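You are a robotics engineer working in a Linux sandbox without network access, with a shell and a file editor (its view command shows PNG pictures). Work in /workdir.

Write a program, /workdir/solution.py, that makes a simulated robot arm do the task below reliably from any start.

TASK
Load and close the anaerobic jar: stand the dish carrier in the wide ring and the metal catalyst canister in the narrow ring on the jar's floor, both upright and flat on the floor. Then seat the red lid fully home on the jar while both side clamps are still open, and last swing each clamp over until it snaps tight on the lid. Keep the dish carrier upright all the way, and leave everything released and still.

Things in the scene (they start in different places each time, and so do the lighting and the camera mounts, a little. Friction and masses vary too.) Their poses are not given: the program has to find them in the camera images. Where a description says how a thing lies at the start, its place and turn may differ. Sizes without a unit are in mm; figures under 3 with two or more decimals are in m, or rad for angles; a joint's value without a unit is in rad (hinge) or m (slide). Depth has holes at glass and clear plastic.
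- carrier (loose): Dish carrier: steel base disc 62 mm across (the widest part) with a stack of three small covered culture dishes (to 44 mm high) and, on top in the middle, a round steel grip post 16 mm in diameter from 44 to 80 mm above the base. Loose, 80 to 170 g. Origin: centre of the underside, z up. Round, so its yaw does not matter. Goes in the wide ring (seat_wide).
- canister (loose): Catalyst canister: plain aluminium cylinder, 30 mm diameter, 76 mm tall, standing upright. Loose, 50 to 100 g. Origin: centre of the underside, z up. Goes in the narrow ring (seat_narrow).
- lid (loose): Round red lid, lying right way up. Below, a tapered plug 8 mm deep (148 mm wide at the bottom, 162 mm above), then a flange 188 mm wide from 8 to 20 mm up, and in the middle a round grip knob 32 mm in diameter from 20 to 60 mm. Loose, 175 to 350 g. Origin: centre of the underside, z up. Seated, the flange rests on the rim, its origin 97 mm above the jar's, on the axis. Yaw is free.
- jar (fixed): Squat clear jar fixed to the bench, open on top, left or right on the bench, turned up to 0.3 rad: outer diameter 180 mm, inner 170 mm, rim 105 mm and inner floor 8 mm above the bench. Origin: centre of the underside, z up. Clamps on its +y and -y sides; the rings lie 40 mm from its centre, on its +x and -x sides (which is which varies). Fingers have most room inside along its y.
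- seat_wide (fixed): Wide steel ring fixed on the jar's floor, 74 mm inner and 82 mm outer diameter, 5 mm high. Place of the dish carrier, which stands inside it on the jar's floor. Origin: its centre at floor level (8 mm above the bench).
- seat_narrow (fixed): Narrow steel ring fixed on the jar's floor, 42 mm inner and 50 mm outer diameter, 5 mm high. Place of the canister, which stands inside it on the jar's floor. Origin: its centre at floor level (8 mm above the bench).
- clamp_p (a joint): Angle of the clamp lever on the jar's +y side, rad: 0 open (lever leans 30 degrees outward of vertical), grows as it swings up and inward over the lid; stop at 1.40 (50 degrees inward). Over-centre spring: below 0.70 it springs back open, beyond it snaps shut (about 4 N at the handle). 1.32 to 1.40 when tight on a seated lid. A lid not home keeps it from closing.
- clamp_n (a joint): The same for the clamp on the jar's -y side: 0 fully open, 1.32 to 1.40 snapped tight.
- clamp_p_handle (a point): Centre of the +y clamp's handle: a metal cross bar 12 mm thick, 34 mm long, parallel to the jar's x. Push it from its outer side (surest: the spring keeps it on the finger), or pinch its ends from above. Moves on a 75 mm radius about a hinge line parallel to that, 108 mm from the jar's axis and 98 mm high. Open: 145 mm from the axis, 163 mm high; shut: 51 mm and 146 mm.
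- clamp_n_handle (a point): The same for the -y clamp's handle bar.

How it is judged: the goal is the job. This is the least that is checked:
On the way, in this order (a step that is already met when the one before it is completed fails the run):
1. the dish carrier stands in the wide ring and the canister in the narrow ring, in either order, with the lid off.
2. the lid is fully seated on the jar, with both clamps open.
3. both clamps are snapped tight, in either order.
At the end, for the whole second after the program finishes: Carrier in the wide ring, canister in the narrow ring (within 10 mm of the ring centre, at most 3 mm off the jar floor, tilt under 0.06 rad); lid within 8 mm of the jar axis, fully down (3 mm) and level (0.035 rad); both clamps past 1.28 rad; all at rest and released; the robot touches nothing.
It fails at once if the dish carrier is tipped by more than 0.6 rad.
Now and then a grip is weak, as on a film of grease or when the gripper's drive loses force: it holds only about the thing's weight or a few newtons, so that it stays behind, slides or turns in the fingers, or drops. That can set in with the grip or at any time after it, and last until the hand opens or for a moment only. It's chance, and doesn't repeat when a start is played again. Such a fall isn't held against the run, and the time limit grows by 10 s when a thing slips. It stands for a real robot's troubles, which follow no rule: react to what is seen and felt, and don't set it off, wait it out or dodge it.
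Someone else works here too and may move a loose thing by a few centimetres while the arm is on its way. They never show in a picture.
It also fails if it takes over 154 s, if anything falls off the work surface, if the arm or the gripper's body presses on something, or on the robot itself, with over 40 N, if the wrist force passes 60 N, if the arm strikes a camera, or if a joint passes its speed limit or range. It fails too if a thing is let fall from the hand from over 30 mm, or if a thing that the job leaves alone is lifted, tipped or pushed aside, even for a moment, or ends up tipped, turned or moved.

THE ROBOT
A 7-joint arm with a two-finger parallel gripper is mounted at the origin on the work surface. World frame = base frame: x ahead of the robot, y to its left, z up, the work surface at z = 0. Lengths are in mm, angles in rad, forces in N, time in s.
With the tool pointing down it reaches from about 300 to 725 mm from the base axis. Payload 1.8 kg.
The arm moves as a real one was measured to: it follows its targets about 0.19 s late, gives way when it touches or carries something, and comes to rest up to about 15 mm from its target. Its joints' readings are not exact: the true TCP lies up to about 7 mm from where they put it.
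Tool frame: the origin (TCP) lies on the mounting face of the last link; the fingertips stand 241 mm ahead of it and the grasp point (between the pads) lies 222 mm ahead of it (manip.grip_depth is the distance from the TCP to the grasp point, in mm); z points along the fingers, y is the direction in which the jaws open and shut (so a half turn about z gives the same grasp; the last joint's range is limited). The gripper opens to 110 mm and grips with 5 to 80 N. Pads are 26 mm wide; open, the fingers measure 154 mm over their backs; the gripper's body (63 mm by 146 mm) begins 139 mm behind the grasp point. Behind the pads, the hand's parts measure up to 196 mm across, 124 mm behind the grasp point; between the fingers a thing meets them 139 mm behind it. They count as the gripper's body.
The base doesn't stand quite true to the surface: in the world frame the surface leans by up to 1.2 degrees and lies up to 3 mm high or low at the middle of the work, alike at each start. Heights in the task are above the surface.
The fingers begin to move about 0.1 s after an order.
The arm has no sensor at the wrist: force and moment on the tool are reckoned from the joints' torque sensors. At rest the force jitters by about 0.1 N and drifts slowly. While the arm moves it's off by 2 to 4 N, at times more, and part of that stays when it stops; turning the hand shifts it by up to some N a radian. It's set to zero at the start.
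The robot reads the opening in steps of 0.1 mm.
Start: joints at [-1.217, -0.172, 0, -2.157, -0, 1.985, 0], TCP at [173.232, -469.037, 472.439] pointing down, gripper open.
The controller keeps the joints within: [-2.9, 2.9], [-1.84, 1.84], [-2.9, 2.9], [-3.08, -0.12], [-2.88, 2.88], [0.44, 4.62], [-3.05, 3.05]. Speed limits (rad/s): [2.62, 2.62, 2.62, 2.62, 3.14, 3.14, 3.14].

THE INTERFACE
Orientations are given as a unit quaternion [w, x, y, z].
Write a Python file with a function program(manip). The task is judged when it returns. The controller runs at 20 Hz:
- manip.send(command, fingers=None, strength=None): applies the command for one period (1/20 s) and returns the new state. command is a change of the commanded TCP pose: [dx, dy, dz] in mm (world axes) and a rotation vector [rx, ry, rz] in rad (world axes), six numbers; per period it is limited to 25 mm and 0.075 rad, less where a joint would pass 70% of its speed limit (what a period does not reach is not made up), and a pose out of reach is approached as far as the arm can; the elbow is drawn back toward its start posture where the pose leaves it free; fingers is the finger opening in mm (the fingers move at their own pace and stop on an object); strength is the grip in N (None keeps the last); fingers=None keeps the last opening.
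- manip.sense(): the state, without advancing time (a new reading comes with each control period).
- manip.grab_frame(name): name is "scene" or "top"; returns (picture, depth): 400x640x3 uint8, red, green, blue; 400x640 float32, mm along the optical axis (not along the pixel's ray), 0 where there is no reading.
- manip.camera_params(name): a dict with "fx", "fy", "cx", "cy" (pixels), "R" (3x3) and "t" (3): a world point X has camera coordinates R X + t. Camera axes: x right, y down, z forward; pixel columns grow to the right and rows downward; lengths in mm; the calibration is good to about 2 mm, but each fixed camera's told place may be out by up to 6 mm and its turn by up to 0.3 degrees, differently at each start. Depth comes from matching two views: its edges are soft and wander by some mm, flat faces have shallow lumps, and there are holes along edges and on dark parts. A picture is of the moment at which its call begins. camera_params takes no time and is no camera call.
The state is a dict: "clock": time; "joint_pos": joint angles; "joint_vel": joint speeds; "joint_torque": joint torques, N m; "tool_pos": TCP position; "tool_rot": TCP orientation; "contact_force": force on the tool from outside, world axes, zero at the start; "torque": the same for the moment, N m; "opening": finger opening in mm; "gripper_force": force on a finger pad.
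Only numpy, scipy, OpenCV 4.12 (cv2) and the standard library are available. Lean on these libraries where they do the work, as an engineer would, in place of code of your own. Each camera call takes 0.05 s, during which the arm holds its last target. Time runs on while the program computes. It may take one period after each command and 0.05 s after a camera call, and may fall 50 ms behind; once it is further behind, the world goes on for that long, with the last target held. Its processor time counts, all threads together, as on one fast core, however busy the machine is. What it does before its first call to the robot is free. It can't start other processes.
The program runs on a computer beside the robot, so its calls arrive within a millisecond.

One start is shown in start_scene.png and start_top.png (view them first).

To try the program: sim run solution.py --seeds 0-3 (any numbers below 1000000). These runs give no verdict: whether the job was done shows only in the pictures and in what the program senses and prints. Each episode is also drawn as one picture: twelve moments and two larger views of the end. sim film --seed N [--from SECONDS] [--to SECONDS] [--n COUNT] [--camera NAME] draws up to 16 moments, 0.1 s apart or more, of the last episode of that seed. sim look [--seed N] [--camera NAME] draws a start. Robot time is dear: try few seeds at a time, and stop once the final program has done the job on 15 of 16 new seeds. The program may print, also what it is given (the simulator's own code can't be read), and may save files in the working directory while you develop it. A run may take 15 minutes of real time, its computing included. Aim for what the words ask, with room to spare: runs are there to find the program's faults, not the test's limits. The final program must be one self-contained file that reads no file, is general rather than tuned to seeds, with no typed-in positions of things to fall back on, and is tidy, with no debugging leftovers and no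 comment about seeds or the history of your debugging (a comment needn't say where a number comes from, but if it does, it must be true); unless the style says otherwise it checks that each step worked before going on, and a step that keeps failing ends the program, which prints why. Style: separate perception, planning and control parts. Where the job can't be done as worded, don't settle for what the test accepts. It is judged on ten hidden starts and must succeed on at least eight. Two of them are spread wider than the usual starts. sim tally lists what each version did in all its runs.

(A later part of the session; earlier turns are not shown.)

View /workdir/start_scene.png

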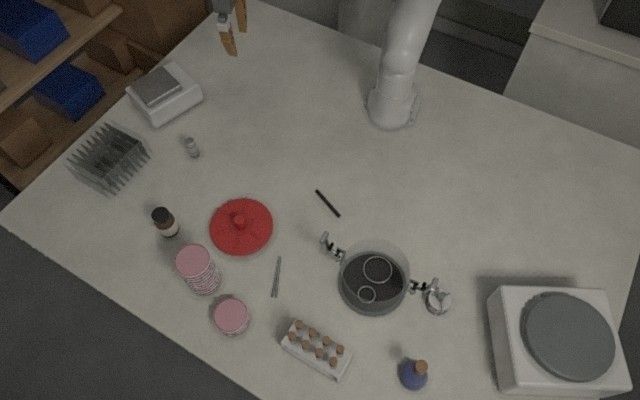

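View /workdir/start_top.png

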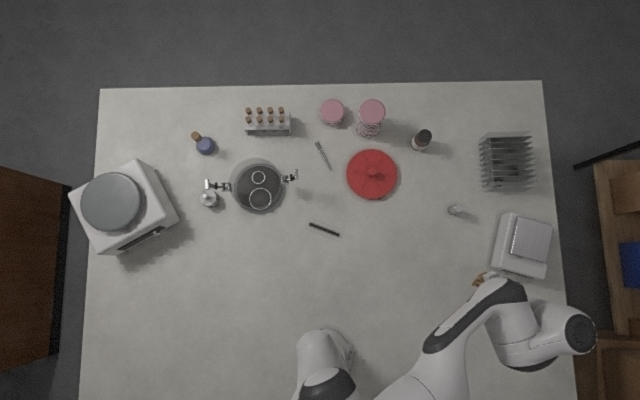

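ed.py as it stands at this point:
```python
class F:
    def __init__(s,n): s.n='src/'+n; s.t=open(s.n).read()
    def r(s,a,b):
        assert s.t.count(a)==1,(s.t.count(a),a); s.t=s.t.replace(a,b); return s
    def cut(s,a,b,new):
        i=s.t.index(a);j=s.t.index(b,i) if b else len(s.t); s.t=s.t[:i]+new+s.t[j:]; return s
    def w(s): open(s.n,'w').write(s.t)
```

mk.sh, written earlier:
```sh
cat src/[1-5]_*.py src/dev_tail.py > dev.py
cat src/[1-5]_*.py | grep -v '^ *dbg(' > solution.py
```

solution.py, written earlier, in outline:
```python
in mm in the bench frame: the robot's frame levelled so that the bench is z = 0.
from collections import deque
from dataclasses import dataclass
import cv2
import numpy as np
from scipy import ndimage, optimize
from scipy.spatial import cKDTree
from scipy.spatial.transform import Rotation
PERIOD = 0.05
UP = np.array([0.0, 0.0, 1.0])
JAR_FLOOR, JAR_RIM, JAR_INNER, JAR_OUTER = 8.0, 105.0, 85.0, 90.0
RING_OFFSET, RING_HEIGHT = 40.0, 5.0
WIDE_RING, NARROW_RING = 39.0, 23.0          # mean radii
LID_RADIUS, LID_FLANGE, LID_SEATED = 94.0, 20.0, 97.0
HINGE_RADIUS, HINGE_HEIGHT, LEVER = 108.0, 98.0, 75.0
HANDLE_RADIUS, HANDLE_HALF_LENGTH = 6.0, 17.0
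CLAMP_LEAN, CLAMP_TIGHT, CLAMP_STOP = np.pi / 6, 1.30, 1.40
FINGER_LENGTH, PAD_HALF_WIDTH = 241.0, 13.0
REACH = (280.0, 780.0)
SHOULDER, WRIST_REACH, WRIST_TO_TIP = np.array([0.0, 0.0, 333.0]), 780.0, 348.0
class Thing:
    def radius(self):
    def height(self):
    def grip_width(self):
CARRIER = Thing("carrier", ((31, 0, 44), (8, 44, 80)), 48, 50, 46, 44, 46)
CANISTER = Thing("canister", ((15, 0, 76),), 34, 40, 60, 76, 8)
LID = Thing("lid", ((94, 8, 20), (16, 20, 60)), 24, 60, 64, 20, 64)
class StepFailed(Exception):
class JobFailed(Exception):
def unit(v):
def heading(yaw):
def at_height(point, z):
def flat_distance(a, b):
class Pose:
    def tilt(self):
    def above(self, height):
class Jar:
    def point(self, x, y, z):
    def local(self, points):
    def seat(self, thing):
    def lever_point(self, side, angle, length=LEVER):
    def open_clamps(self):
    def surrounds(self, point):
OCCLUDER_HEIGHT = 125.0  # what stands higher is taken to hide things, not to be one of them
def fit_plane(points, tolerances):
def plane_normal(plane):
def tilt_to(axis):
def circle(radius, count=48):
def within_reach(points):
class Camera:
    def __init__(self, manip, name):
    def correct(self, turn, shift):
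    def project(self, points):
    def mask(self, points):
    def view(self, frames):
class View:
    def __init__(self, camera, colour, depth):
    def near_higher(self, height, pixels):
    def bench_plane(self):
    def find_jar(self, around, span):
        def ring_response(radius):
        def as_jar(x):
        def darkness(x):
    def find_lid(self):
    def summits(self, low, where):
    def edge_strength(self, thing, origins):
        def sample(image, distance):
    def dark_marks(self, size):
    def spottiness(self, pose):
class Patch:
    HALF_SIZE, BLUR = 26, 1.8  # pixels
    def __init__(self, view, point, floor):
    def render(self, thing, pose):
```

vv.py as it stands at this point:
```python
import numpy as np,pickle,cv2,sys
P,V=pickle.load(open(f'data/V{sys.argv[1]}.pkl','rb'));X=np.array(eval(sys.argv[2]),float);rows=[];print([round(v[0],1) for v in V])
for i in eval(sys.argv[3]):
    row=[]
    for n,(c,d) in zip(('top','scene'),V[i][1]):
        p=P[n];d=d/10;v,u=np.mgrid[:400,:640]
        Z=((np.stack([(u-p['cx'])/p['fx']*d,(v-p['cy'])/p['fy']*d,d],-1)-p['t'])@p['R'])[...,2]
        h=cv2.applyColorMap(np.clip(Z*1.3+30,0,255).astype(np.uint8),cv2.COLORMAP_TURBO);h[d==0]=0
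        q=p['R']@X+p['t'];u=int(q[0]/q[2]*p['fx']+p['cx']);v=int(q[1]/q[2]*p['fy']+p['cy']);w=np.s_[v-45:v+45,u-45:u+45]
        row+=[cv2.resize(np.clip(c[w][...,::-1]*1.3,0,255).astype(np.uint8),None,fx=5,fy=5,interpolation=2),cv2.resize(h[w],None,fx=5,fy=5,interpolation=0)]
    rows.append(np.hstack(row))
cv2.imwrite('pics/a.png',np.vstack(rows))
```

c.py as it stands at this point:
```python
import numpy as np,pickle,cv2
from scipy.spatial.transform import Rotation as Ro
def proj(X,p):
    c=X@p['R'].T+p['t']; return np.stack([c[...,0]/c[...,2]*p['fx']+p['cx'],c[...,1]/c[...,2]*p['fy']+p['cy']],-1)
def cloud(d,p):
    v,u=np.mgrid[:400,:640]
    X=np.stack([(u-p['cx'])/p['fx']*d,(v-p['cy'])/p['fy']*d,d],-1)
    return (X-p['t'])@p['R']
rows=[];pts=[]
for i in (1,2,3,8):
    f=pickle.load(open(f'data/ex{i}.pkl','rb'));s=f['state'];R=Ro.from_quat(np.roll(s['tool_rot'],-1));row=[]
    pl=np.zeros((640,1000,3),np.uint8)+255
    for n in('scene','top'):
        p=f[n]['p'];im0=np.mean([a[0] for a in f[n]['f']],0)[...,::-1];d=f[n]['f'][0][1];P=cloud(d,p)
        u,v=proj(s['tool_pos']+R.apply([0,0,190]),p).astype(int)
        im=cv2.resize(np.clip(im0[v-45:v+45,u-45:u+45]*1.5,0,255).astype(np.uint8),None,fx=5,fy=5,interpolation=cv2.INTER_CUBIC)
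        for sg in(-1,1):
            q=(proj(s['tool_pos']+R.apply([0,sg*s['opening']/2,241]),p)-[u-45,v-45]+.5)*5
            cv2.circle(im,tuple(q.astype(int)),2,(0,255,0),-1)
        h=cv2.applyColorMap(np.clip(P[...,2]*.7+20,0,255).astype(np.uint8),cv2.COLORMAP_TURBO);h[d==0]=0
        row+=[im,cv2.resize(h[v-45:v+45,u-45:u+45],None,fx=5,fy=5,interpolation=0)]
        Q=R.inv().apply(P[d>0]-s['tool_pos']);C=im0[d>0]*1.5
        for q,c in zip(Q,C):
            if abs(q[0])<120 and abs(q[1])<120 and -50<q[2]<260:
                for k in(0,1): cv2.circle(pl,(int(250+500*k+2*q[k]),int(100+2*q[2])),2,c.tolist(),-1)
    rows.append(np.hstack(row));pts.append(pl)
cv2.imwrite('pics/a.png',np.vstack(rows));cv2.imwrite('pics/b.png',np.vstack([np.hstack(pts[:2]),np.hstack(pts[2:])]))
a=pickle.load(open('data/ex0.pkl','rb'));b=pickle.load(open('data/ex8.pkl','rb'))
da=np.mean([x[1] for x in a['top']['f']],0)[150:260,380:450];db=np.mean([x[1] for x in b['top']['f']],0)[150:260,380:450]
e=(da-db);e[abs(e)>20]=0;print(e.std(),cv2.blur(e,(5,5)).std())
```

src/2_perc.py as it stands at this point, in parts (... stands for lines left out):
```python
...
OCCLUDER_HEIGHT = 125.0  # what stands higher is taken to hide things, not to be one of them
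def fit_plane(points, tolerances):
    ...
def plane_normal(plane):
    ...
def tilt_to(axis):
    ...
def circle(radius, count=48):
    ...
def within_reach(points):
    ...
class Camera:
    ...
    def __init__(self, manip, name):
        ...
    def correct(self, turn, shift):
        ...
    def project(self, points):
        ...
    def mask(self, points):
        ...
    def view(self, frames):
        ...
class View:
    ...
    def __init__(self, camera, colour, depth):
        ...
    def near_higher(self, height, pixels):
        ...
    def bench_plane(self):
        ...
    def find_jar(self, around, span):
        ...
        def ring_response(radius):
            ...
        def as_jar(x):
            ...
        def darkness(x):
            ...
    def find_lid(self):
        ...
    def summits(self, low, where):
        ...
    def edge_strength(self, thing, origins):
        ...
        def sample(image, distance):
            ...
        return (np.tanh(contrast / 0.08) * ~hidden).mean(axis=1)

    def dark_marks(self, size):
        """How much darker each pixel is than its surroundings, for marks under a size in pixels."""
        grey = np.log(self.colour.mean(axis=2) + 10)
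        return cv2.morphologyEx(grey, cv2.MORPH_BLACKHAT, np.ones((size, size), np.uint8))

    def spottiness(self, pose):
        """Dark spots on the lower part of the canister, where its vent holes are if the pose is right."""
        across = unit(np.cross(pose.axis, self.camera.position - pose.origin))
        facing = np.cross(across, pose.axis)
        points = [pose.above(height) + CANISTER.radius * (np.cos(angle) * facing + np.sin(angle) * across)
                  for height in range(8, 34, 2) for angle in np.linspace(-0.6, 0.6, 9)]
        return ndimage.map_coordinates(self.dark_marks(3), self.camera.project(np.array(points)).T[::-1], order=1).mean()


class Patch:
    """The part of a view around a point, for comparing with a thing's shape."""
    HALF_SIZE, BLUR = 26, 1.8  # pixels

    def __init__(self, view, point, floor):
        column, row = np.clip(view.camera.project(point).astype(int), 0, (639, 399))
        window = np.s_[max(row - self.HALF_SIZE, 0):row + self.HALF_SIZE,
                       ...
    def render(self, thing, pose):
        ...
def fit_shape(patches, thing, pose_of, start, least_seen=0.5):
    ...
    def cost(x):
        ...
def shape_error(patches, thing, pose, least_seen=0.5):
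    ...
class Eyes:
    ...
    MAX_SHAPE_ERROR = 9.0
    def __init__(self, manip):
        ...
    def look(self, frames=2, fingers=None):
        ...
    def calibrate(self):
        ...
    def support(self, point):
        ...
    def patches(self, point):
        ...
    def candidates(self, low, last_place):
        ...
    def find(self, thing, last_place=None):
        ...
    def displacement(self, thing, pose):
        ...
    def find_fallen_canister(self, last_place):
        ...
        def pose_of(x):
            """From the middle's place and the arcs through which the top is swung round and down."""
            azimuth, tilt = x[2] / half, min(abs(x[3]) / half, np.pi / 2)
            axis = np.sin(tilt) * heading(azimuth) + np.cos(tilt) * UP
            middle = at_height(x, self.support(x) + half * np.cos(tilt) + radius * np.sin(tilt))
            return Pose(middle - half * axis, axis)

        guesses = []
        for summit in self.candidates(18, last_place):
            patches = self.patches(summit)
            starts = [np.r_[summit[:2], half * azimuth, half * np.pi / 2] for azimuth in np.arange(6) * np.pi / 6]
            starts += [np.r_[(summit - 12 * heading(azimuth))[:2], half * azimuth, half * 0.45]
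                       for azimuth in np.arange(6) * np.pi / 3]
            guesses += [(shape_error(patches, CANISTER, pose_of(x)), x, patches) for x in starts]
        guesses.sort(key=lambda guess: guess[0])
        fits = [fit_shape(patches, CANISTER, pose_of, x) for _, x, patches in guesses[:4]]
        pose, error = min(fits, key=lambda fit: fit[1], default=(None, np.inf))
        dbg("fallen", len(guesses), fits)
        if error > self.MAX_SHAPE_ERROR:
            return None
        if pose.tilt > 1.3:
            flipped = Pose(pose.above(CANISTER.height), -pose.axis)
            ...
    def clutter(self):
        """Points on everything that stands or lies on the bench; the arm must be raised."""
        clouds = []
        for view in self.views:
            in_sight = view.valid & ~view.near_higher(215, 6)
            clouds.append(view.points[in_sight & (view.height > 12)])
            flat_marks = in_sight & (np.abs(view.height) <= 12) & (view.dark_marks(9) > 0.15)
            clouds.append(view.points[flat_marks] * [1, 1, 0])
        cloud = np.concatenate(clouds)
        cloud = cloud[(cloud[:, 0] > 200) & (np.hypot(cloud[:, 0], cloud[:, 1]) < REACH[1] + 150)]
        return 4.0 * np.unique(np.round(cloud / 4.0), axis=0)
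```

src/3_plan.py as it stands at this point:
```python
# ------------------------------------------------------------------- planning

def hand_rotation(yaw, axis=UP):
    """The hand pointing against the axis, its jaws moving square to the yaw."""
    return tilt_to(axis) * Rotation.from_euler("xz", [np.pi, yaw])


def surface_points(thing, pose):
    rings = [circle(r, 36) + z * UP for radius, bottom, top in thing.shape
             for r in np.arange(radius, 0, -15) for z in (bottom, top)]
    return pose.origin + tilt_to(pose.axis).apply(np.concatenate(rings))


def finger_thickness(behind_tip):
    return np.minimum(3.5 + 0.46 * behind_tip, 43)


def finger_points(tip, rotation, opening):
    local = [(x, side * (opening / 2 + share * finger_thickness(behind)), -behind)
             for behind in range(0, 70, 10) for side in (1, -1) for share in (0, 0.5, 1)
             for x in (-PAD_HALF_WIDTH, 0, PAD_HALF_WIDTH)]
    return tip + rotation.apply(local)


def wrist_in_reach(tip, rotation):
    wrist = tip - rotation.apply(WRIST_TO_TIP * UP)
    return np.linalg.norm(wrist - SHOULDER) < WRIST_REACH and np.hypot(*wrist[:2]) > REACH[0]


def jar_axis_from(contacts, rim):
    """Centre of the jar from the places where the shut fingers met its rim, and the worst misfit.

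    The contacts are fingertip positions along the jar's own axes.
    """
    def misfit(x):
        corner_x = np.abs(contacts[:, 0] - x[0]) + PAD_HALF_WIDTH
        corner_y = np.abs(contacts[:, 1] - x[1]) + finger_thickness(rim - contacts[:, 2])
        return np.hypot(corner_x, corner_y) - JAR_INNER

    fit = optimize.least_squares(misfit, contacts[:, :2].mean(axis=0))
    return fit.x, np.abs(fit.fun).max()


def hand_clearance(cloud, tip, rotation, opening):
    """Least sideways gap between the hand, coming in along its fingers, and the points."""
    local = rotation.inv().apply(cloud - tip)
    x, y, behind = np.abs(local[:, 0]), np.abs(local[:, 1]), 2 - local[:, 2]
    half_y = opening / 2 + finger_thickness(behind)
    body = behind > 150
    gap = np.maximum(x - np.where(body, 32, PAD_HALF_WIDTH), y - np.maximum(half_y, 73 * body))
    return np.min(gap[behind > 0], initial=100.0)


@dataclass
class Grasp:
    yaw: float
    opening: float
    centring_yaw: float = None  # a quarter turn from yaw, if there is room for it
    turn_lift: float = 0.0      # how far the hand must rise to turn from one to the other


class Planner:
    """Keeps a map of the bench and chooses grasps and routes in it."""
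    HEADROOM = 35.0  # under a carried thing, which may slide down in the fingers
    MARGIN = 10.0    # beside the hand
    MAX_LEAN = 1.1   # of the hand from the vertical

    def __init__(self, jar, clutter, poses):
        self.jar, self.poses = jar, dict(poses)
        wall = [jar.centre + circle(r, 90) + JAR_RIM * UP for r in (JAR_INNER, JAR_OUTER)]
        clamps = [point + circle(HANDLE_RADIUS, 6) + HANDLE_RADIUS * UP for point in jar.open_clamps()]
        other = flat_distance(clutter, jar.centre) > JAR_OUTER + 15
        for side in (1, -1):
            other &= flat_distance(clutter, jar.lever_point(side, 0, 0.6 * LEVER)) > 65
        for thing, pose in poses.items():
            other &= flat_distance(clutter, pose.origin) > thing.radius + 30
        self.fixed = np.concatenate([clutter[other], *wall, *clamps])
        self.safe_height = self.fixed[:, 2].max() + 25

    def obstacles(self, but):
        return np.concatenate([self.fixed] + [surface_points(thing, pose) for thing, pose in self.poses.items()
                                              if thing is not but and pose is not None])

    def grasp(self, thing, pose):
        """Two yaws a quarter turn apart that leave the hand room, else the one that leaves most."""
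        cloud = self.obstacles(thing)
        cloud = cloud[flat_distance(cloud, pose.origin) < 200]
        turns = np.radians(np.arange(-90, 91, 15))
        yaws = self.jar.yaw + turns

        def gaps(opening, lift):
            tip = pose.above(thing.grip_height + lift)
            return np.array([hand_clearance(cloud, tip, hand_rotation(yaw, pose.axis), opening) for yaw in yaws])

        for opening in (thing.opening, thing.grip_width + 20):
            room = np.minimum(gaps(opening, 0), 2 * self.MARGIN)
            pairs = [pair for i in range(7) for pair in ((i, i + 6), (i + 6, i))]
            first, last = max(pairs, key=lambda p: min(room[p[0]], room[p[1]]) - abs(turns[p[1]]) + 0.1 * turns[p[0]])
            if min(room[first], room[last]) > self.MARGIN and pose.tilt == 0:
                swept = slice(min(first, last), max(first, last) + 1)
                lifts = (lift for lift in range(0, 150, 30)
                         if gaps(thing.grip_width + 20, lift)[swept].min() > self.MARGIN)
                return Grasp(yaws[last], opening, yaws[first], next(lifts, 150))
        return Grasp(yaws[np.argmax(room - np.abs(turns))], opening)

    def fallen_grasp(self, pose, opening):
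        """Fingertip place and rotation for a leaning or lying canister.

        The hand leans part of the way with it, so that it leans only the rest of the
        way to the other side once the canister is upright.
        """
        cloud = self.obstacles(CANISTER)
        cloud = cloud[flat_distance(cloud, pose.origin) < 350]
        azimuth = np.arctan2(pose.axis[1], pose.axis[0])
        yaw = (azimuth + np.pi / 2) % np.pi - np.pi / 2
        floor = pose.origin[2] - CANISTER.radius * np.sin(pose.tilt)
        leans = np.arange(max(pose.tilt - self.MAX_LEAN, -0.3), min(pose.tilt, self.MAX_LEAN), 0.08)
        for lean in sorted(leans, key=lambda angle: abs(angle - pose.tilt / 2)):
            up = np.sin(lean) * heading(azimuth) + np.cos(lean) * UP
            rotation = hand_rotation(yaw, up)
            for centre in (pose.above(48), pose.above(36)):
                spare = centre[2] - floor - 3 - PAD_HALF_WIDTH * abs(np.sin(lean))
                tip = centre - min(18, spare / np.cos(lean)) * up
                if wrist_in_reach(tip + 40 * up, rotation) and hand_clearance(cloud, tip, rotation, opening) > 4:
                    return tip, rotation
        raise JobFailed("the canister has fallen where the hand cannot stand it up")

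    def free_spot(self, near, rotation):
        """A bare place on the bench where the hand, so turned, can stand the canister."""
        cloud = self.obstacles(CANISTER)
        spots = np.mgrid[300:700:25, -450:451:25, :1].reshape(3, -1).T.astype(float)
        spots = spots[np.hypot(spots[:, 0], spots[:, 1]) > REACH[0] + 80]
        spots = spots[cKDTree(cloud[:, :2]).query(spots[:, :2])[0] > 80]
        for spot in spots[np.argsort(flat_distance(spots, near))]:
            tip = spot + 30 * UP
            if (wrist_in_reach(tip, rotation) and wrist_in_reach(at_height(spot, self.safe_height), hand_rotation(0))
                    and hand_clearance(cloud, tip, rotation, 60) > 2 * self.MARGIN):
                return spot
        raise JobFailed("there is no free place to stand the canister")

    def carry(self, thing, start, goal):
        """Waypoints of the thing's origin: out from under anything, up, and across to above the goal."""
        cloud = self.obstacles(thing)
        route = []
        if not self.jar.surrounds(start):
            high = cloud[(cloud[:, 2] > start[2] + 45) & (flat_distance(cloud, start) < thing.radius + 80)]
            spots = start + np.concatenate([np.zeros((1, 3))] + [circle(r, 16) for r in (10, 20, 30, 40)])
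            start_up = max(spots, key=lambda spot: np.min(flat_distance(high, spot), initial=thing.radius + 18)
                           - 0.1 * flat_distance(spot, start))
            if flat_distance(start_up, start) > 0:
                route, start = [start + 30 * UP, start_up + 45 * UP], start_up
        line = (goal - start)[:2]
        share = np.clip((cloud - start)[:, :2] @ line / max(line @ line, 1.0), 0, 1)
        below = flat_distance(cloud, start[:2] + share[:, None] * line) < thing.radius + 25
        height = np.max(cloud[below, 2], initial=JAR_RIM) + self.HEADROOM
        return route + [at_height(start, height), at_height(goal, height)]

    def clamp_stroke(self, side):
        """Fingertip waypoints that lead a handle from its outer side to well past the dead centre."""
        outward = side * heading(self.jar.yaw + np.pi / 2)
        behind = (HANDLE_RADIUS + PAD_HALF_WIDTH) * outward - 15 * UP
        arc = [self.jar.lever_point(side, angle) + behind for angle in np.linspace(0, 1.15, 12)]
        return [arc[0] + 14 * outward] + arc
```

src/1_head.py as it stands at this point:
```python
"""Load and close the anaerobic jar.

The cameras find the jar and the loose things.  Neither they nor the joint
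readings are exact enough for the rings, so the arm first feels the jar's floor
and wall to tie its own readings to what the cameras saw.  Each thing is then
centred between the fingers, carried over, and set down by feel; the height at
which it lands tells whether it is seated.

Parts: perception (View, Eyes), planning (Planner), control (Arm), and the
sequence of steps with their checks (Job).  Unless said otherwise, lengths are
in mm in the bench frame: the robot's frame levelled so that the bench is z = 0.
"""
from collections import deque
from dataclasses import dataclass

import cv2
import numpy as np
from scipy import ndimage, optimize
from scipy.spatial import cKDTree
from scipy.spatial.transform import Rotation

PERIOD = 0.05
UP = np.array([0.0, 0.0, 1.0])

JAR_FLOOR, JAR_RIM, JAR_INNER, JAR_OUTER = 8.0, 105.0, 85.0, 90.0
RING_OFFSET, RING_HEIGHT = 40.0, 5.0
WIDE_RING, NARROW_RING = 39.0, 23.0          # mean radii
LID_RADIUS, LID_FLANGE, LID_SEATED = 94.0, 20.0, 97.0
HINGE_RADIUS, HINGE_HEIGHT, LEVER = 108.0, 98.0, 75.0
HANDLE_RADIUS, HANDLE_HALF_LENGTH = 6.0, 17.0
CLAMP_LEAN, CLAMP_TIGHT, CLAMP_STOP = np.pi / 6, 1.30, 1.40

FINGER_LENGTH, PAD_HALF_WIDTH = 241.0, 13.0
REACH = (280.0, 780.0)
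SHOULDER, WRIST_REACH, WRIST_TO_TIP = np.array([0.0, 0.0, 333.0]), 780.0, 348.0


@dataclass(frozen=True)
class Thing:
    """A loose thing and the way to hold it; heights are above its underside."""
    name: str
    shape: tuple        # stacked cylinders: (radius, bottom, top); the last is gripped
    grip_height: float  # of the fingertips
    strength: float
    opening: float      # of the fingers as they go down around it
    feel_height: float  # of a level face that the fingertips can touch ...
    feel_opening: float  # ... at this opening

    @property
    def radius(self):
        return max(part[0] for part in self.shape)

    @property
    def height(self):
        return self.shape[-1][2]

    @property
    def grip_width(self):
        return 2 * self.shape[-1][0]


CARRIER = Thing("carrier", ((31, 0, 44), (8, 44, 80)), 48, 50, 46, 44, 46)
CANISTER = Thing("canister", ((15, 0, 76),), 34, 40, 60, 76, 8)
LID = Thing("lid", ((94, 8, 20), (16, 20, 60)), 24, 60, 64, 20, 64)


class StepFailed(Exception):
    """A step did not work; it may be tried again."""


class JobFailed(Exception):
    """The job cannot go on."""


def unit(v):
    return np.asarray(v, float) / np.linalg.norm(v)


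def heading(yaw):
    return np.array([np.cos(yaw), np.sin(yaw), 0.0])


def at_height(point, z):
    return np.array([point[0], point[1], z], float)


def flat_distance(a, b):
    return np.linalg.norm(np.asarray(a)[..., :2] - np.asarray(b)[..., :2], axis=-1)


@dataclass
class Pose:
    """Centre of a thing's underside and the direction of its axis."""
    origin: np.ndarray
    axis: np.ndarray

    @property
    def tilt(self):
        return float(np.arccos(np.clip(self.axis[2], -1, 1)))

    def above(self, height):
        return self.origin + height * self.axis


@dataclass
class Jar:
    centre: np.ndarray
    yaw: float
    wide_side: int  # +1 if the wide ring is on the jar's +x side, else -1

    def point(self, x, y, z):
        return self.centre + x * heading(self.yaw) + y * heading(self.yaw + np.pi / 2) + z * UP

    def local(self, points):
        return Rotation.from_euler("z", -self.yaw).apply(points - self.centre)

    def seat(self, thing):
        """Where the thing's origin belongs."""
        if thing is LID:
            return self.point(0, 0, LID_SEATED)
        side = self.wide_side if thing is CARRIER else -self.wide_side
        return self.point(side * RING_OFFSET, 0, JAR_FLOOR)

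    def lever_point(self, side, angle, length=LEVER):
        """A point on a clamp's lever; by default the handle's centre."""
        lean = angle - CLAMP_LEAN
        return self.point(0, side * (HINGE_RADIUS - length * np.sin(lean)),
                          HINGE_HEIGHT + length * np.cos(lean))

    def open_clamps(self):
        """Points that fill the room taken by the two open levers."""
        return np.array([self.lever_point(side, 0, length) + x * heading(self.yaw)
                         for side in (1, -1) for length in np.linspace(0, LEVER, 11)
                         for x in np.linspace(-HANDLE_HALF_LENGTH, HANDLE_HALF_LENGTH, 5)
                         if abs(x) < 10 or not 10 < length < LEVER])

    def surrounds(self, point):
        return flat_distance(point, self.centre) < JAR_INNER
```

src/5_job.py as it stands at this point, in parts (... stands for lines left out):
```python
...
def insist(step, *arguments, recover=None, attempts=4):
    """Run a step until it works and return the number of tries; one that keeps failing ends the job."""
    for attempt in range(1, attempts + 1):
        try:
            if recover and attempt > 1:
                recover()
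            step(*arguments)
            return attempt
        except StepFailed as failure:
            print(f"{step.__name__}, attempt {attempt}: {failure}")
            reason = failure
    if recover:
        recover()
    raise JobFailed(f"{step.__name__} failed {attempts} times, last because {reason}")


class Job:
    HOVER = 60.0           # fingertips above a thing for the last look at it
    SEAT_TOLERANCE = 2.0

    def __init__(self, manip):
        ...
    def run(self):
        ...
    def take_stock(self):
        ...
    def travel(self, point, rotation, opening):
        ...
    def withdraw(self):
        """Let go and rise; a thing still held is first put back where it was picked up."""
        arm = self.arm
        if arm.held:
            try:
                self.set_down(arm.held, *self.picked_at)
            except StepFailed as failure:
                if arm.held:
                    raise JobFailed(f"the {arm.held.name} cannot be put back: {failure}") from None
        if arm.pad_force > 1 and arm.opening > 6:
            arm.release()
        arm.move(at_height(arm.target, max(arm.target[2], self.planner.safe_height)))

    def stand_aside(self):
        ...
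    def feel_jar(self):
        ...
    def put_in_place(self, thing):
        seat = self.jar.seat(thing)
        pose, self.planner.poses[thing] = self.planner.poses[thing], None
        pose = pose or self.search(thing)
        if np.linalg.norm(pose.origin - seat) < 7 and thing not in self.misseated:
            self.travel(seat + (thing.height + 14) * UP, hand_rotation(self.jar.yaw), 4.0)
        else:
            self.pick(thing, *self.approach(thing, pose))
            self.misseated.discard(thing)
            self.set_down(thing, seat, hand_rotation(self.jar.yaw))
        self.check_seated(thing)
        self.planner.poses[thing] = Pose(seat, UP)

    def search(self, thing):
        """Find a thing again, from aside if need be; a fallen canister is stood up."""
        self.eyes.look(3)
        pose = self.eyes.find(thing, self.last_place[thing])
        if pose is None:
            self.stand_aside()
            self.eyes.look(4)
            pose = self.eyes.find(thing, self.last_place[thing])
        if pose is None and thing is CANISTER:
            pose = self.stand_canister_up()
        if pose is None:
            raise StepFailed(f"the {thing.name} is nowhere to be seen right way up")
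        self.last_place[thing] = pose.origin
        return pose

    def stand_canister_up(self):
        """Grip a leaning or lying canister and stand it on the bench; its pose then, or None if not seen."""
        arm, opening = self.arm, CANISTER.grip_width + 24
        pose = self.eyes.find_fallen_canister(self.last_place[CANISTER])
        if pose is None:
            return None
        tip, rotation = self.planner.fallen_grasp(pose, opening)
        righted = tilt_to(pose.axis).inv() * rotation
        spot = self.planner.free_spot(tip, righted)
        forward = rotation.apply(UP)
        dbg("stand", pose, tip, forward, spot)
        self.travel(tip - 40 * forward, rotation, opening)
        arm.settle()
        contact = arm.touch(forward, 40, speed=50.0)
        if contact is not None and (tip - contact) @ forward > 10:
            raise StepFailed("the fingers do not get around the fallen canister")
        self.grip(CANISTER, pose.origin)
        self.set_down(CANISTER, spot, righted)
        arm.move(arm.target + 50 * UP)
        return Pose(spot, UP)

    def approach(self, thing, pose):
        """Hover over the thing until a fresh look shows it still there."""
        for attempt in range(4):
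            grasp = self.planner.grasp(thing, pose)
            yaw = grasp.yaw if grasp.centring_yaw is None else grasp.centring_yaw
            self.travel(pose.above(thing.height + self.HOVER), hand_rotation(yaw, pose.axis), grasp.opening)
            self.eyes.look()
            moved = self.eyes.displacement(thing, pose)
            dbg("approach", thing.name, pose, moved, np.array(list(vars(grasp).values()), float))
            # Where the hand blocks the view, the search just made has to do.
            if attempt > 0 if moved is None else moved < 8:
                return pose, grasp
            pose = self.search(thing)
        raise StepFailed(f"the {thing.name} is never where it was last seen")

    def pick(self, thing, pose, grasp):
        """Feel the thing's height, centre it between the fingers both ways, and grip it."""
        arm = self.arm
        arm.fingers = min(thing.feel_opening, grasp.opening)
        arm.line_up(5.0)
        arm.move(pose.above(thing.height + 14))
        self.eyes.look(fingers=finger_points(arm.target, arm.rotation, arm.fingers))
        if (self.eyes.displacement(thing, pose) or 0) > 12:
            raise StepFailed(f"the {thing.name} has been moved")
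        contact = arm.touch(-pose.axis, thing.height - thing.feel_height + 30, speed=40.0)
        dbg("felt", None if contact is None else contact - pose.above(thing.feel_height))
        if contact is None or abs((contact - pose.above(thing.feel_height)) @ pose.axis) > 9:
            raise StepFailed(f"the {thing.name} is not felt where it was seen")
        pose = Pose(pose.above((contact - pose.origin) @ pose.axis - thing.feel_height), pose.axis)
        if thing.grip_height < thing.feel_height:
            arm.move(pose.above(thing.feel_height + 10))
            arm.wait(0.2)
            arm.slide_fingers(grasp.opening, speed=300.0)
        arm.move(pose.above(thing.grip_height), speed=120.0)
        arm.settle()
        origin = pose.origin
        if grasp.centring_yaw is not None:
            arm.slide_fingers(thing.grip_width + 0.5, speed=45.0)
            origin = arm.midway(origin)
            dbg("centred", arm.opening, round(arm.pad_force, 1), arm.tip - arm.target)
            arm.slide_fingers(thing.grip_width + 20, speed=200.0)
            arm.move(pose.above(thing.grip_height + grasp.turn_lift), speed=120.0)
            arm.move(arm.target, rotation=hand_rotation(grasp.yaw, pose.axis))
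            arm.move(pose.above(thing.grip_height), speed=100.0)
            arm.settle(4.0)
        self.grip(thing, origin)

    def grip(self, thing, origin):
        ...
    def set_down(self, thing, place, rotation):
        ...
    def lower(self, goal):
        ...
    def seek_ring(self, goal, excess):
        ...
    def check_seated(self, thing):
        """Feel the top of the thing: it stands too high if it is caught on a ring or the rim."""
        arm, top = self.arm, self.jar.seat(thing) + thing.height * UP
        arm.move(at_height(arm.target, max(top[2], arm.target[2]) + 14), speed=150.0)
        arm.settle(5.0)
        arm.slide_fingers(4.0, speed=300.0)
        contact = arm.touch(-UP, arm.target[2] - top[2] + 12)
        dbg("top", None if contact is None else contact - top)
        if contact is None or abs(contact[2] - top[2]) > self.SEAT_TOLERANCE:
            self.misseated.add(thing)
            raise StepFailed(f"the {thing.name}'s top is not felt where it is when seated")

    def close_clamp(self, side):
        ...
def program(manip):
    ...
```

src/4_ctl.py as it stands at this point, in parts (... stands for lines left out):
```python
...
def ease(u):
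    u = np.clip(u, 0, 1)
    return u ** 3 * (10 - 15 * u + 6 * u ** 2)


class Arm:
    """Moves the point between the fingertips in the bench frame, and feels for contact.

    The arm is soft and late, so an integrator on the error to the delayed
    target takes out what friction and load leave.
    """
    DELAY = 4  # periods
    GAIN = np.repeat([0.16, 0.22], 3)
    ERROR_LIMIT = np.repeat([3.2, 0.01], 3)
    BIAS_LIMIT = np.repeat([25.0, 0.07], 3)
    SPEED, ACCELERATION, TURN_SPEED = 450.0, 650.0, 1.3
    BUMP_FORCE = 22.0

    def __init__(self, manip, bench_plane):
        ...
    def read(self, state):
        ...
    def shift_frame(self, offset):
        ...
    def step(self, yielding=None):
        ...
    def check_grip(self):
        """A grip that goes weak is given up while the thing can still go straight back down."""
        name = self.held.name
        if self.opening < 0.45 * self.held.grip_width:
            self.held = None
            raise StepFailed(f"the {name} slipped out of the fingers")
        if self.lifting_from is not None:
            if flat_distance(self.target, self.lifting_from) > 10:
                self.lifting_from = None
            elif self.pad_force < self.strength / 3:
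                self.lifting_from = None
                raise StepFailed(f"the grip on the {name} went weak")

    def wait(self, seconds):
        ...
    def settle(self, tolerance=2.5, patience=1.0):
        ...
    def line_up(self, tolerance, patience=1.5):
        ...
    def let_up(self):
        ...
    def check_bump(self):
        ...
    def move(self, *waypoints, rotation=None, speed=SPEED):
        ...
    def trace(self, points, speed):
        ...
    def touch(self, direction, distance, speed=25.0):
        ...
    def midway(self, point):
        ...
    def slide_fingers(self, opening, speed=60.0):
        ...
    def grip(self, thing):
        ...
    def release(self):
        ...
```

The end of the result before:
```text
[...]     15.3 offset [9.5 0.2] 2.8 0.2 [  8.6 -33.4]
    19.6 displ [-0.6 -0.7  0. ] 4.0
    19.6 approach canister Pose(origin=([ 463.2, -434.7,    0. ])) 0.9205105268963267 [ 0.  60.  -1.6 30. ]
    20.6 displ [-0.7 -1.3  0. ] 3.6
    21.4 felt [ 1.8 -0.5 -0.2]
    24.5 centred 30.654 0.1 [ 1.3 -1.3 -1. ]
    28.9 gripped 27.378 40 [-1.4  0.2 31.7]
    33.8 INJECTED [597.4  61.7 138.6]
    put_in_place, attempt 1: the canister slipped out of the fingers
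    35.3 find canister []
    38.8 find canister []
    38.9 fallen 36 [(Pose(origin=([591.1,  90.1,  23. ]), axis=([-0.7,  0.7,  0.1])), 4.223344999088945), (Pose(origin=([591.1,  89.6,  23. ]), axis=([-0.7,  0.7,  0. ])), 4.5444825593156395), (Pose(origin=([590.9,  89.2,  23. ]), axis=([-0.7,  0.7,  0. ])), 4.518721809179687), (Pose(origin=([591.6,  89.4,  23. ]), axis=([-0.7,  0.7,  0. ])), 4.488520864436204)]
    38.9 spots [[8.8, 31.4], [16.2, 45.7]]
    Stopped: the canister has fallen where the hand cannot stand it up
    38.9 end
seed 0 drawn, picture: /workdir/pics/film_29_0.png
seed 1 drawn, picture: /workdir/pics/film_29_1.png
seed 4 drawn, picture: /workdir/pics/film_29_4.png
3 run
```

```bash
cd /workdir; sed -i 's/v-45:v+45,u-45:u+45/v-R:v+R,u-R:u+R/; s/fx=5,fy=5/fx=225\/R,fy=225\/R/g; s/^for i in eval/R=int(sys.argv[4]) if len(sys.argv)>4 else 45\nfor i in eval/' vv.py; python3 vv.py 85736 [425,20,15] [-1] 25; cp pics/a.png pics/b.png; python3 vv.py 194748 [565,110,20] [-1] 25; python3 - <<'E'
import numpy as np,cv2,glob
cv2.imwrite('pics/a.png',np.vstack([cv2.imread('pics/b.png'),cv2.imread('pics/a.png')]))
np.set_printoptions(precision=1,suppress=True,linewidth=200)
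for f in glob.glob('data/L*.npy'):
    L=np.load(f);h=L[:,21]>0
    for i in range(1,len(L)):
        if h[i] and not h[i-1]:t0=L[i,0]
        if h[i] and h[i-1] and (abs(L[i,20]-L[i-1,20])>2 or abs(L[i,19]-L[i-1,19])>.5): print(f,'%.1f +%.2f'%(L[i,0],L[i,0]-t0),L[i,6].round(),L[i,19:21])
E
```

View /workdir/pics/a.png

```text
[0.4, 20.4, 21.4, 31.4, 32.3, 35.0]
[0.4, 19.6, 20.6, 35.3, 38.8]
data/L101037.npy 74.6 +1.05 68.0 [27.4 60.1]
data/L306632.npy 26.6 +0.05 32.0 [28.3  9.8]
data/L306632.npy 42.8 +0.75 100.0 [26.8 30.7]
data/L306632.npy 42.9 +0.80 115.0 [27.  27.2]
data/L306632.npy 88.6 +2.60 228.0 [32.6  0. ]
data/L306632.npy 88.7 +2.65 228.0 [34.9  0. ]
data/L306632.npy 88.7 +2.70 228.0 [35.6  0. ]
data/L306632.npy 88.9 +2.90 230.0 [26.9  0. ]
data/L194748.npy 33.6 +4.70 153.0 [31.5  0. ]
data/L194748.npy 33.7 +4.75 148.0 [33.1  0. ]
data/L194748.npy 33.7 +4.80 143.0 [33.7  0. ]
data/L194748.npy 33.9 +5.00 123.0 [24.9  0. ]
data/L149728.npy 82.6 +0.35 26.0 [27.3 60. ]
data/L85736.npy 30.7 +2.10 238.0 [31.5  0. ]
data/L85736.npy 30.8 +2.15 239.0 [33.1  0. ]
data/L85736.npy 30.8 +2.20 240.0 [33.7  0. ]
data/L85736.npy 31.0 +2.40 241.0 [24.9  0. ]
```

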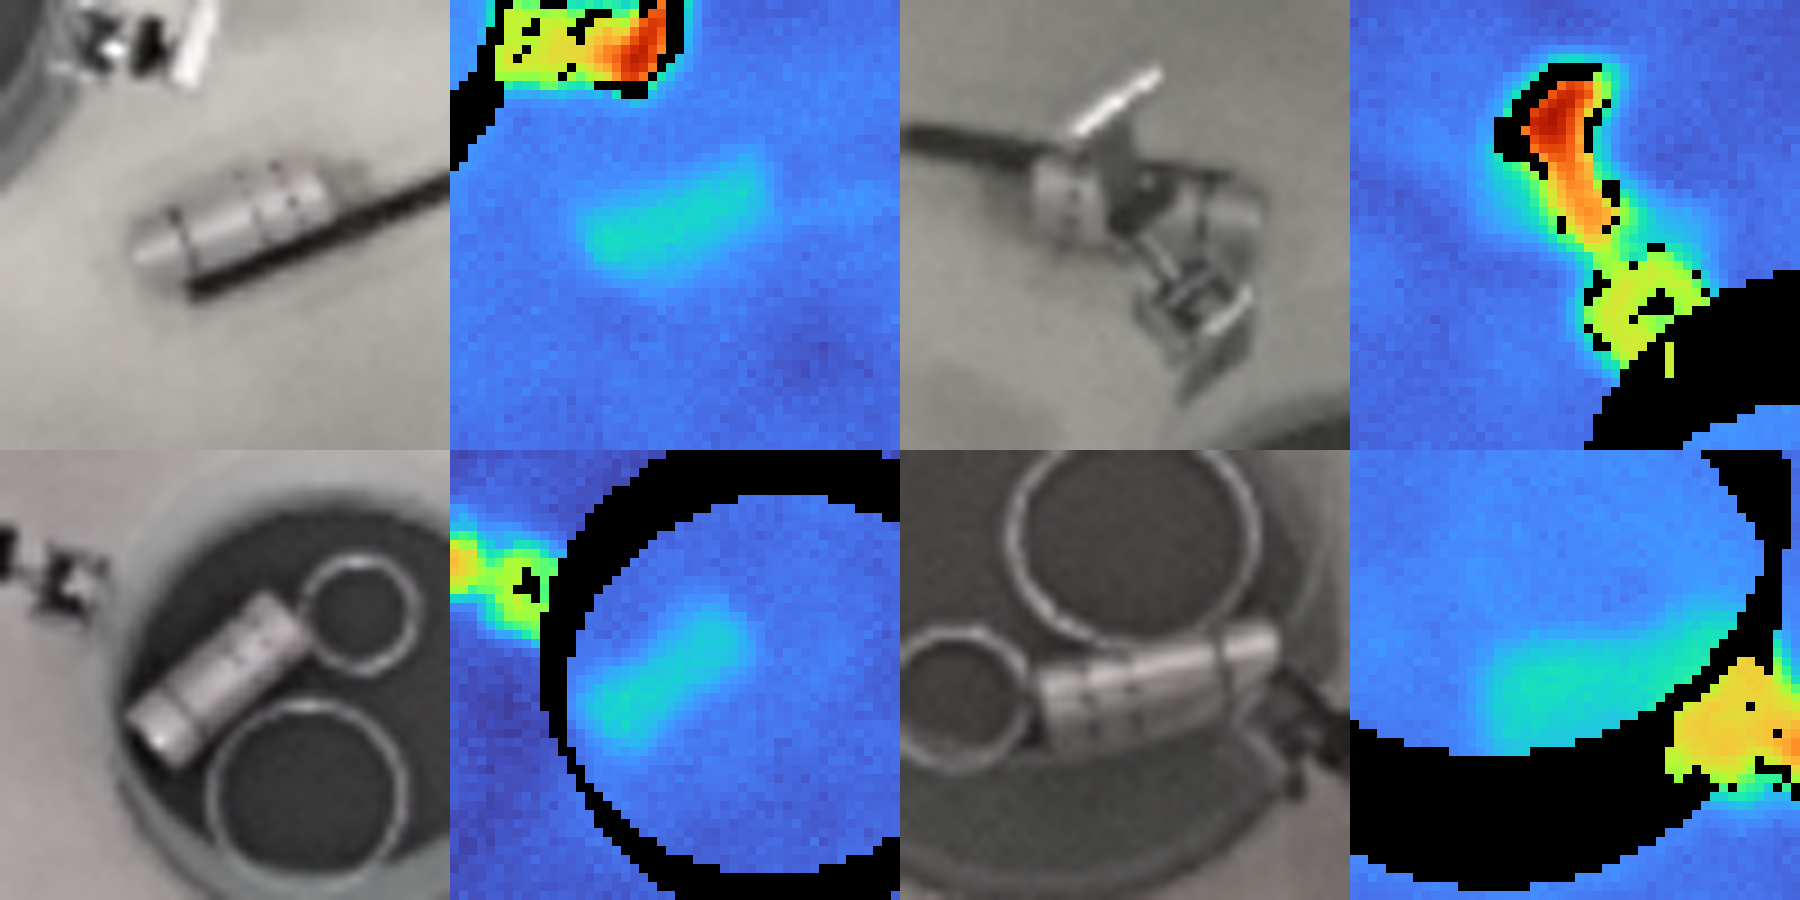

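```bash
cd /workdir; python3 - <<'E'
from ed import F
f=F('2_perc.py')
f.cut("    def spottiness","class Patch",'''    def seam_strength(self, pose):
        """How clearly a dark line runs round the canister where its cap begins, if the pose is right."""
        across = unit(np.cross(pose.axis, self.camera.position - pose.origin))
        angles = np.linspace(-0.8, 0.8, 11)[:, None]
        arc = CANISTER.radius * (np.cos(angles) * np.cross(across, pose.axis) + np.sin(angles) * across)
        pixels = self.camera.project(np.array([pose.above(height) + arc for height in range(53, 69)]))
        marks = ndimage.map_coordinates(self.dark_marks(3) * ~self.hidden, [pixels[..., 1], pixels[..., 0]], order=1)
        return np.percentile(marks, 30, axis=1).max()


''')
f.t=f.t.replace("spottiness","seam_strength")
f.r("        return 4.0 * np.unique(np.round(cloud / 4.0), axis=0)\n","""        cloud = 4.0 * np.unique(np.round(cloud / 4.0), axis=0)
        return cloud[cKDTree(cloud).query(cloud, k=[6])[0][:, 0] < 10]  # without stray readings
""")
f.w()
f=F('3_plan.py')
f.r("    local = rotation.inv().apply(cloud - tip)\n","    local = rotation.inv().apply(cloud - tip)[cloud[:, 2] > 0]\n")
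f.cut("    def fallen_grasp","    def free_spot",'''    def fallen_grasp(self, pose, opening):
        """Fingertip place and rotation for a leaning or lying canister.

        At best the hand leans half of the way with it, and so leans the other half to the
        other side once the canister is upright.  It may also roll about the canister.
        """
        cloud = self.obstacles(CANISTER)
        cloud = cloud[flat_distance(cloud, pose.origin) < 300]
        azimuth = np.arctan2(pose.axis[1], pose.axis[0])
        yaw = (azimuth + np.pi / 2) % np.pi - np.pi / 2
        floor = pose.origin[2] - CANISTER.radius * np.sin(pose.tilt)

        def drawback(option):
            lean, roll, height = option
            return abs(lean - pose.tilt / 2) + 2 * abs(roll) + abs(height - 46) / 50 + 2 * (pose.tilt - lean > self.MAX_LEAN)

        options = product(np.arange(-0.5, 0.85, 0.1), np.arange(-0.36, 0.4, 0.12), (26, 36, 46, 56))
        for lean, roll, height in sorted(options, key=drawback):
            rotation = Rotation.from_rotvec(roll * pose.axis) * hand_rotation(yaw, leaning(azimuth, lean))
            along_pads, jaws, forward = rotation.as_matrix().T
            centre = pose.above(height)
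            spare = centre[2] - floor - 2 - PAD_HALF_WIDTH * abs(along_pads[2]) - opening / 2 * abs(jaws[2])
            tip = centre + min(18, spare / -forward[2]) * forward
            if (spare > 0 and wrist_in_reach(at_height(tip, self.safe_height) - 40 * forward, rotation)
                    and hand_clearance(cloud, tip, rotation, opening) > 4):
                return tip, rotation
        raise JobFailed("the canister has fallen where the hand cannot get at it")

    def righting(self, pose, rotation):
        """Where and how turned to set a fallen canister down: upright if the hand can lean so far, else lying."""
        righted = tilt_to(pose.axis).inv() * rotation
        if -righted.apply(UP)[2] > np.cos(self.MAX_LEAN):
            return self.free_spot(pose.origin, righted), righted
        level = tilt_to(unit(at_height(pose.axis, 0))) * righted
        return self.free_spot(pose.origin, level) + CANISTER.radius * UP, level

''')
f.r("can stand the canister.\"\"\"","can set the canister down.\"\"\"").r("300:700:25","300:650:25").r("[0] > 80]","[0] > 95]")
f.w()
F('1_head.py').r("from dataclasses import dataclass\n","from dataclasses import dataclass\nfrom itertools import product\n").r("def at_height",'''def leaning(azimuth, tilt):
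    return np.sin(tilt) * heading(azimuth) + np.cos(tilt) * UP


def at_height''').w()
F('2_perc.py').r("axis = np.sin(tilt) * heading(azimuth) + np.cos(tilt) * UP","axis = leaning(azimuth, tilt)").w()
f=F('5_job.py')
f.cut("    def search","    def approach",'''    def search(self, thing):
        """Find a thing again, from aside if need be; a fallen canister is stood up."""
        for _ in range(3):
            self.eyes.look(3)
            pose = self.eyes.find(thing, self.last_place[thing])
            if pose is None:
                self.stand_aside()
                self.eyes.look(4)
                pose = self.eyes.find(thing, self.last_place[thing])
            if pose:
                self.last_place[thing] = pose.origin
                return pose
            fallen = self.eyes.find_fallen_canister(self.last_place[thing]) if thing is CANISTER else None
            if fallen is None:
                break
            self.right_canister(fallen)
        raise StepFailed(f"the {thing.name} is nowhere to be seen right way up")

    def right_canister(self, pose):
        """Stand a fallen canister on the bench, or else lay it where there is room for that."""
        arm, opening = self.arm, CANISTER.grip_width + 18
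        tip, rotation = self.planner.fallen_grasp(pose, opening)
        destination = self.planner.righting(pose, rotation)
        forward = rotation.apply(UP)
        dbg("stand", pose, tip, forward, destination[0])
        run_in = (JAR_RIM + 10 - tip[2]) / -forward[2] if self.jar.surrounds(tip) else 40
        self.travel(tip - run_in * forward, rotation, opening)
        arm.settle()
        contact = arm.touch(forward, run_in + 3, speed=60.0)
        if contact is not None and (tip - contact) @ forward > 10:
            arm.move(tip - run_in * forward)
            raise StepFailed("the fingers do not get around the fallen canister")
        self.grip(CANISTER, pose.origin)
        self.set_down(CANISTER, *destination)
        self.withdraw()

''')
f.r("        arm = self.arm\n        if arm.held:\n            try:\n","        arm = self.arm\n        if arm.held:\n            try:\n")
f.r("max(arm.target[2], self.planner.safe_height)))\n","max(arm.target[2], self.planner.safe_height)))\n        arm.wait(0.3)\n")
f.r("    SEAT_TOLERANCE = 2.0\n","    SEATED = (-3.5, 1.6)   # of a top's felt height; the fingertips give a little\n")
f.r("abs(contact[2] - top[2]) > self.SEAT_TOLERANCE","not self.SEATED[0] < contact[2] - top[2] < self.SEATED[1]")
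f.r("< 7 and thing not in","< 8 and thing not in")
f.w()
f=F('4_ctl.py')
f.r('"""A grip that goes weak is given up while the thing can still go straight back down."""','"""Tighten a grip that slackens; give up a weak one while the thing can still go straight back down."""')
f.r("        if self.lifting_from is not None:","        if self.pad_force < 0.8 * self.held.strength:\n            self.strength = self.MAX_STRENGTH\n        if self.lifting_from is not None:")
f.r("self.pad_force < self.strength / 3","self.pad_force < self.held.strength / 2")
f.r("    BUMP_FORCE = 22.0\n","    BUMP_FORCE, MAX_STRENGTH = 22.0, 80.0\n")
f.w()
E
sh mk.sh; cat > t3.py <<'E'
import pickle,time,sys,numpy as np
np.set_printoptions(precision=2,suppress=True,linewidth=200,legacy='1.25')
from solution import *
class M:
    def __init__(s,k): s.P,s.V=pickle.load(open(f'data/V{k}.pkl','rb'));s.i=0
    def camera_params(s,n): return s.P[n]
    def grab_frame(s,n): c,d=s.V[s.i][1][n=='scene']; return c,d.astype(np.float32)/10
def start(k):
    m=M(k);e=Eyes(m);e.calibrate();P={t:e.find(t) for t in(LID,CARRIER,CANISTER)};return m,e,P,Planner(e.jar,e.clutter(),P)
if __name__=='__main__':
  for k in(85736,194748):
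    m,e,P,pl=start(k);print(pl.grasp(CANISTER,P[CANISTER]));c=pl.fixed;print(c[(flat_distance(c,P[CANISTER].origin)<110)&(c[:,2]>30)][:9])
    m.i=-1;e.look();p=e.find_fallen_canister(P[CANISTER].origin);q=Pose(p.above(76),-p.axis);print(p,[[v.seam_strength(a) for v in e.views] for a in(p,q)])
    t=time.process_time();tip,r=pl.fallen_grasp(p,48);d=pl.righting(p,r);print(tip,r.apply(UP),d[0],d[1].apply(UP),time.process_time()-t)
E
python3 t3.py
```

```text
Grasp(yaw=-0.2949772849212958, opening=60, centring_yaw=1.2758190418736008, turn_lift=0)
[[ 512. -372.   32.]]
Pose(origin=array([434.85, -15.36,  14.99]), axis=array([-0.28,  0.96,  0.04])) [[0.13056134, 0.0], [0.038003366, 0.0073339874]]
[419.83  37.93  16.25] [ 0.42 -0.38 -0.82] [ 500. -125.    0.] [ 0.07  0.85 -0.51] 0.025100549000000028
Grasp(yaw=-0.24999386690687986, opening=60, centring_yaw=1.3208024598880166, turn_lift=0)
[[ 452. -480.   32.]]
Pose(origin=array([590.53,  89.74,  22.97]), axis=array([-0.65,  0.76,  0.07])) [[0.011492486, 0.17415427], [0.003052049, 0.07985031]]
[565.18 119.45  19.33] [ 0.47 -0.55 -0.7 ] [400. 225.   0.] [-0.42  0.49 -0.76] 0.012372164000000296
```

```bash
cd /workdir; python3 - <<'E'
from ed import F
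F('3_plan.py').r("JAR_RIM * UP for r in (JAR_INNER, JAR_OUTER)]","z * UP for r in (JAR_INNER, JAR_OUTER) for z in np.linspace(15, JAR_RIM, 7)]").w()
E
sh mk.sh; python3 t3.py; sim run dev.py --seeds 0,4 | grep -v displ | cut -c1-230
```

```text
Grasp(yaw=-0.2949772849212958, opening=60, centring_yaw=1.2758190418736008, turn_lift=0)
[[ 512. -372.   32.]]
Pose(origin=array([434.85, -15.36,  14.99]), axis=array([-0.28,  0.96,  0.04])) [[0.13056134, 0.0], [0.038003366, 0.0073339874]]
[419.83  37.93  16.25] [ 0.42 -0.38 -0.82] [ 500. -125.    0.] [ 0.07  0.85 -0.51] 0.026012160000000062
Grasp(yaw=-0.24999386690687986, opening=60, centring_yaw=1.3208024598880166, turn_lift=0)
[[ 452. -480.   32.]]
Pose(origin=array([590.53,  89.74,  22.97]), axis=array([-0.65,  0.76,  0.07])) [[0.011492486, 0.17415427], [0.003052049, 0.07985031]]
[561.05 126.59  22.08] [ 0.07  0.44 -0.89] [400. 225.  15.] [ 0.11  0.4  -0.91] 0.08070997299999982
seed 0: ran (36.09 s, 0.64 s of it while the program computed)
  peaks (forces smoothed over 0.04 s; joint_speed as a share of its limit): {'wrist_N': 9.18, 'joint_speed': 0.63}
  printed:
    key 85736
    0.6 find carrier [(([478.9, 350.7,   0. ]), 4.7), (([ 524. , -335.6,    0. ]), 14.6)]
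    0.7 find canister [(([ 526.6, -328.1,    0. ]), 4.6), (([482.2, 350.7,   0. ]), 14.5)]
    0.8 stock Jar(centre=([510.9, 171.8,   0. ]), yaw=-0.2949410521749818, wide_side=1) 193.9519052838329
    16.2 offset [ 7.2 -0.4] -4.0 0.1 [ -7.7 -32.2]
    20.5 approach canister Pose(origin=([ 522.4, -325.3,    0. ])) 7.532339550065745 [-0.3 60.   1.3  0. ]
    22.2 felt [2.1 1.7 1.5]
    25.6 centred 30.654 0.0 [ 2.6 -2.  -1. ]
    28.8 gripped 27.378 40 [-3.5  0.8 33.5]
    31.1 INJECTED [504.8 -78.1 240.9]
    put_in_place, attempt 1: the canister slipped out of the fingers
    31.9 find canister []
    34.6 find canister []
    34.7 fallen 24 [(Pose(origin=([437. ,  79.4,  15. ]), axis=([ 1. , -0.1,  0. ])), inf), (Pose(origin=([436.4,  72.6,  15. ]), axis=([1. , 0.1, 0. ])), 10.322188376661424), (Pose(origin=([502.3,  37.4,  14.5]), axis=([-0.7,  0.
    34.7 spots [[2.8, 15.2], [0.0, 55.1]]
    Stopped: the canister has fallen where the hand cannot get at it
    34.8 end
seed 4: stopped at 154.01 s: out of time (154.01 s, 1.03 s of it while the program computed)
  peaks (forces smoothed over 0.04 s; joint_speed as a share of its limit): {'wrist_N': 13.88, 'joint_speed': 0.61}
  printed:
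    key 194748
    0.6 find carrier [(([595.5, 388.6,   0. ]), 4.5), (([532.2, -27.9,   0. ]), 14.1)]
    0.7 find canister [(([ 463.2, -433.3,    0. ]), 5.2), (([595.7, 388.1,   0. ]), 14.9)]
    0.8 stock Jar(centre=([558.7,  71.6,   0. ]), yaw=-0.2500135719295753, wide_side=-1) 193.9519052838329
    15.3 offset [9.5 0.2] 2.8 0.2 [  8.6 -33.4]
    19.6 approach canister Pose(origin=([ 463.2, -434.7,    0. ])) 1.865138505798695 [-0.3 60.   1.3  0. ]
    21.3 felt [ 4.   0.1 -0.2]
    24.6 centred 30.654 0.1 [ 2.4 -2.5 -1.2]
    27.8 gripped 27.378 40 [-3.   0.5 33.5]
    32.7 INJECTED [596.3  61.8 178. ]
    put_in_place, attempt 1: the canister slipped out of the fingers
    34.3 find canister []
    37.7 find canister []
    37.9 fallen 36 [(Pose(origin=([593.2,  95.2,  23. ]), axis=([-0.8,  0.6,  0. ])), 4.509420978205883), (Pose(origin=([592.9,  95.7,  23. ]), axis=([-0.8,  0.6,  0. ])), 4.495081133272603), (Pose(origin=([533.5, 143. ,  23. ]), 
    37.9 spots [[90.9, 153.4], [9.0, 19.2]]
    38.0 stand Pose(origin=([593.4,  96.3,  23. ]), axis=([-0.8,  0.6,  0. ])) [556.8 125.   20.9] [ 0.   0.4 -0.9] [400. 225.  15.]
    44.0 gripped 27.261 41 [-37.7  30.8  -5.2]
    51.4 landed [ 1.8  1.2 -4.1] 27.026999999999997 42
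    54.9 find canister []
    57.5 find canister []
    57.6 fallen 48 [(Pose(origin=([364.3, 175.2,  15. ]), axis=([-0.8,  0.6,  0. ])), 2.6763990279910317), (Pose(origin=([364.1, 175.3,  15. ]), axis=([-0.8,  0.6,  0. ])), 2.6733005583909804), (Pose(origin=([365.2, 175.4,  15. ])
    57.6 spots [[25.4, 37.9], [26.6, 4.7]]
    57.7 stand Pose(origin=([364.1, 175.3,  15. ]), axis=([-0.8,  0.6,  0. ])) [329.8 199.9  11.3] [ 0.6 -0.4 -0.7] [325. 200.   0.]
    63.2 gripped 27.026999999999997 40 [-32.1  23.1  -4.5]
    70.1 landed [ 0.6  0.7 -7.7] 27.026999999999997 40
    72.9 find canister [(([327.2, 206.7,   0. ]), 5.0)]
    76.2 approach canister Pose(origin=([330. , 207.4,   0. ])) 4.457793382081653 [-0.3 60.   1.3  0. ]
    78.0 felt [ 3.2  1.2 -0.1]
    81.1 centred 30.654 0.1 [ 1.   0.7 -0.4]
    84.3 gripped 27.261 40 [-1.9  0.5 33.9]
    90.7 landed [0.5 1.2 0.4] 27.261 40
    93.9 top [-1.7  1.8  0.5]
    97.6 approach carrier Pose(origin=([595.5, 389.3,   0. ])) 1.3841739352899536 [-0.3 46.   1.3  0. ]
    100.3 felt [1.3 0.7 0.5]
    102.1 centred 16.614 0.1 [0.9 0.6 0.6]
    105.3 gripped 12.636 50 [-3.   0.5 49.3]
    109.6 INJECTED [517.8  82.7 122.7]
    put_in_place, attempt 1: the carrier slipped out of the fingers
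    111.5 find carrier [(([538.2, 123.9,   8. ]), 6.7)]
    113.6 approach carrier Pose(origin=([541. , 121.1,   8. ])) 3.014834790421615 [-1.3 36.   nan  0. ]
    116.1 felt [1.8 0.5 4.1]
    117.9 gripped 10.764 50 [ 0.1  0.2 47.5]
    123.9 landed [ 2.   0.4 -0.7] 10.764 50
    127.2 top [-1.4  0.9 -0.8]
    127.5 find canister [(([599.6,  63.2,   8. ]), 4.6)]
    133.2 top [-0.8  0.  -0.3]
    137.0 approach lid Pose(origin=([ 566.7, -223.6,    0. ])) 1.7761066433829529 [-0.3 64.   1.3  0. ]
    139.8 felt [ 0.6  0.7 -1. ]
    141.9 centred 32.643 0.3 [ 0.3 -0.   0.5]
    145.1 gripped 27.378 60 [-0.6 -0.  24.6]
    151.1 landed [ 0.8 -0.5 -0.8] 27.378 60
    Exception ignored in: <_io.TextIOWrapper mode='rw' encoding='UTF-8'>
    Traceback (most recent call last):
    BrokenPipeError: [Errno 32] Broken pipe
seed 0 drawn, picture: /workdir/pics/film_31_0.png
seed 4 drawn, picture: /workdir/pics/film_31_4.png
2 run
```

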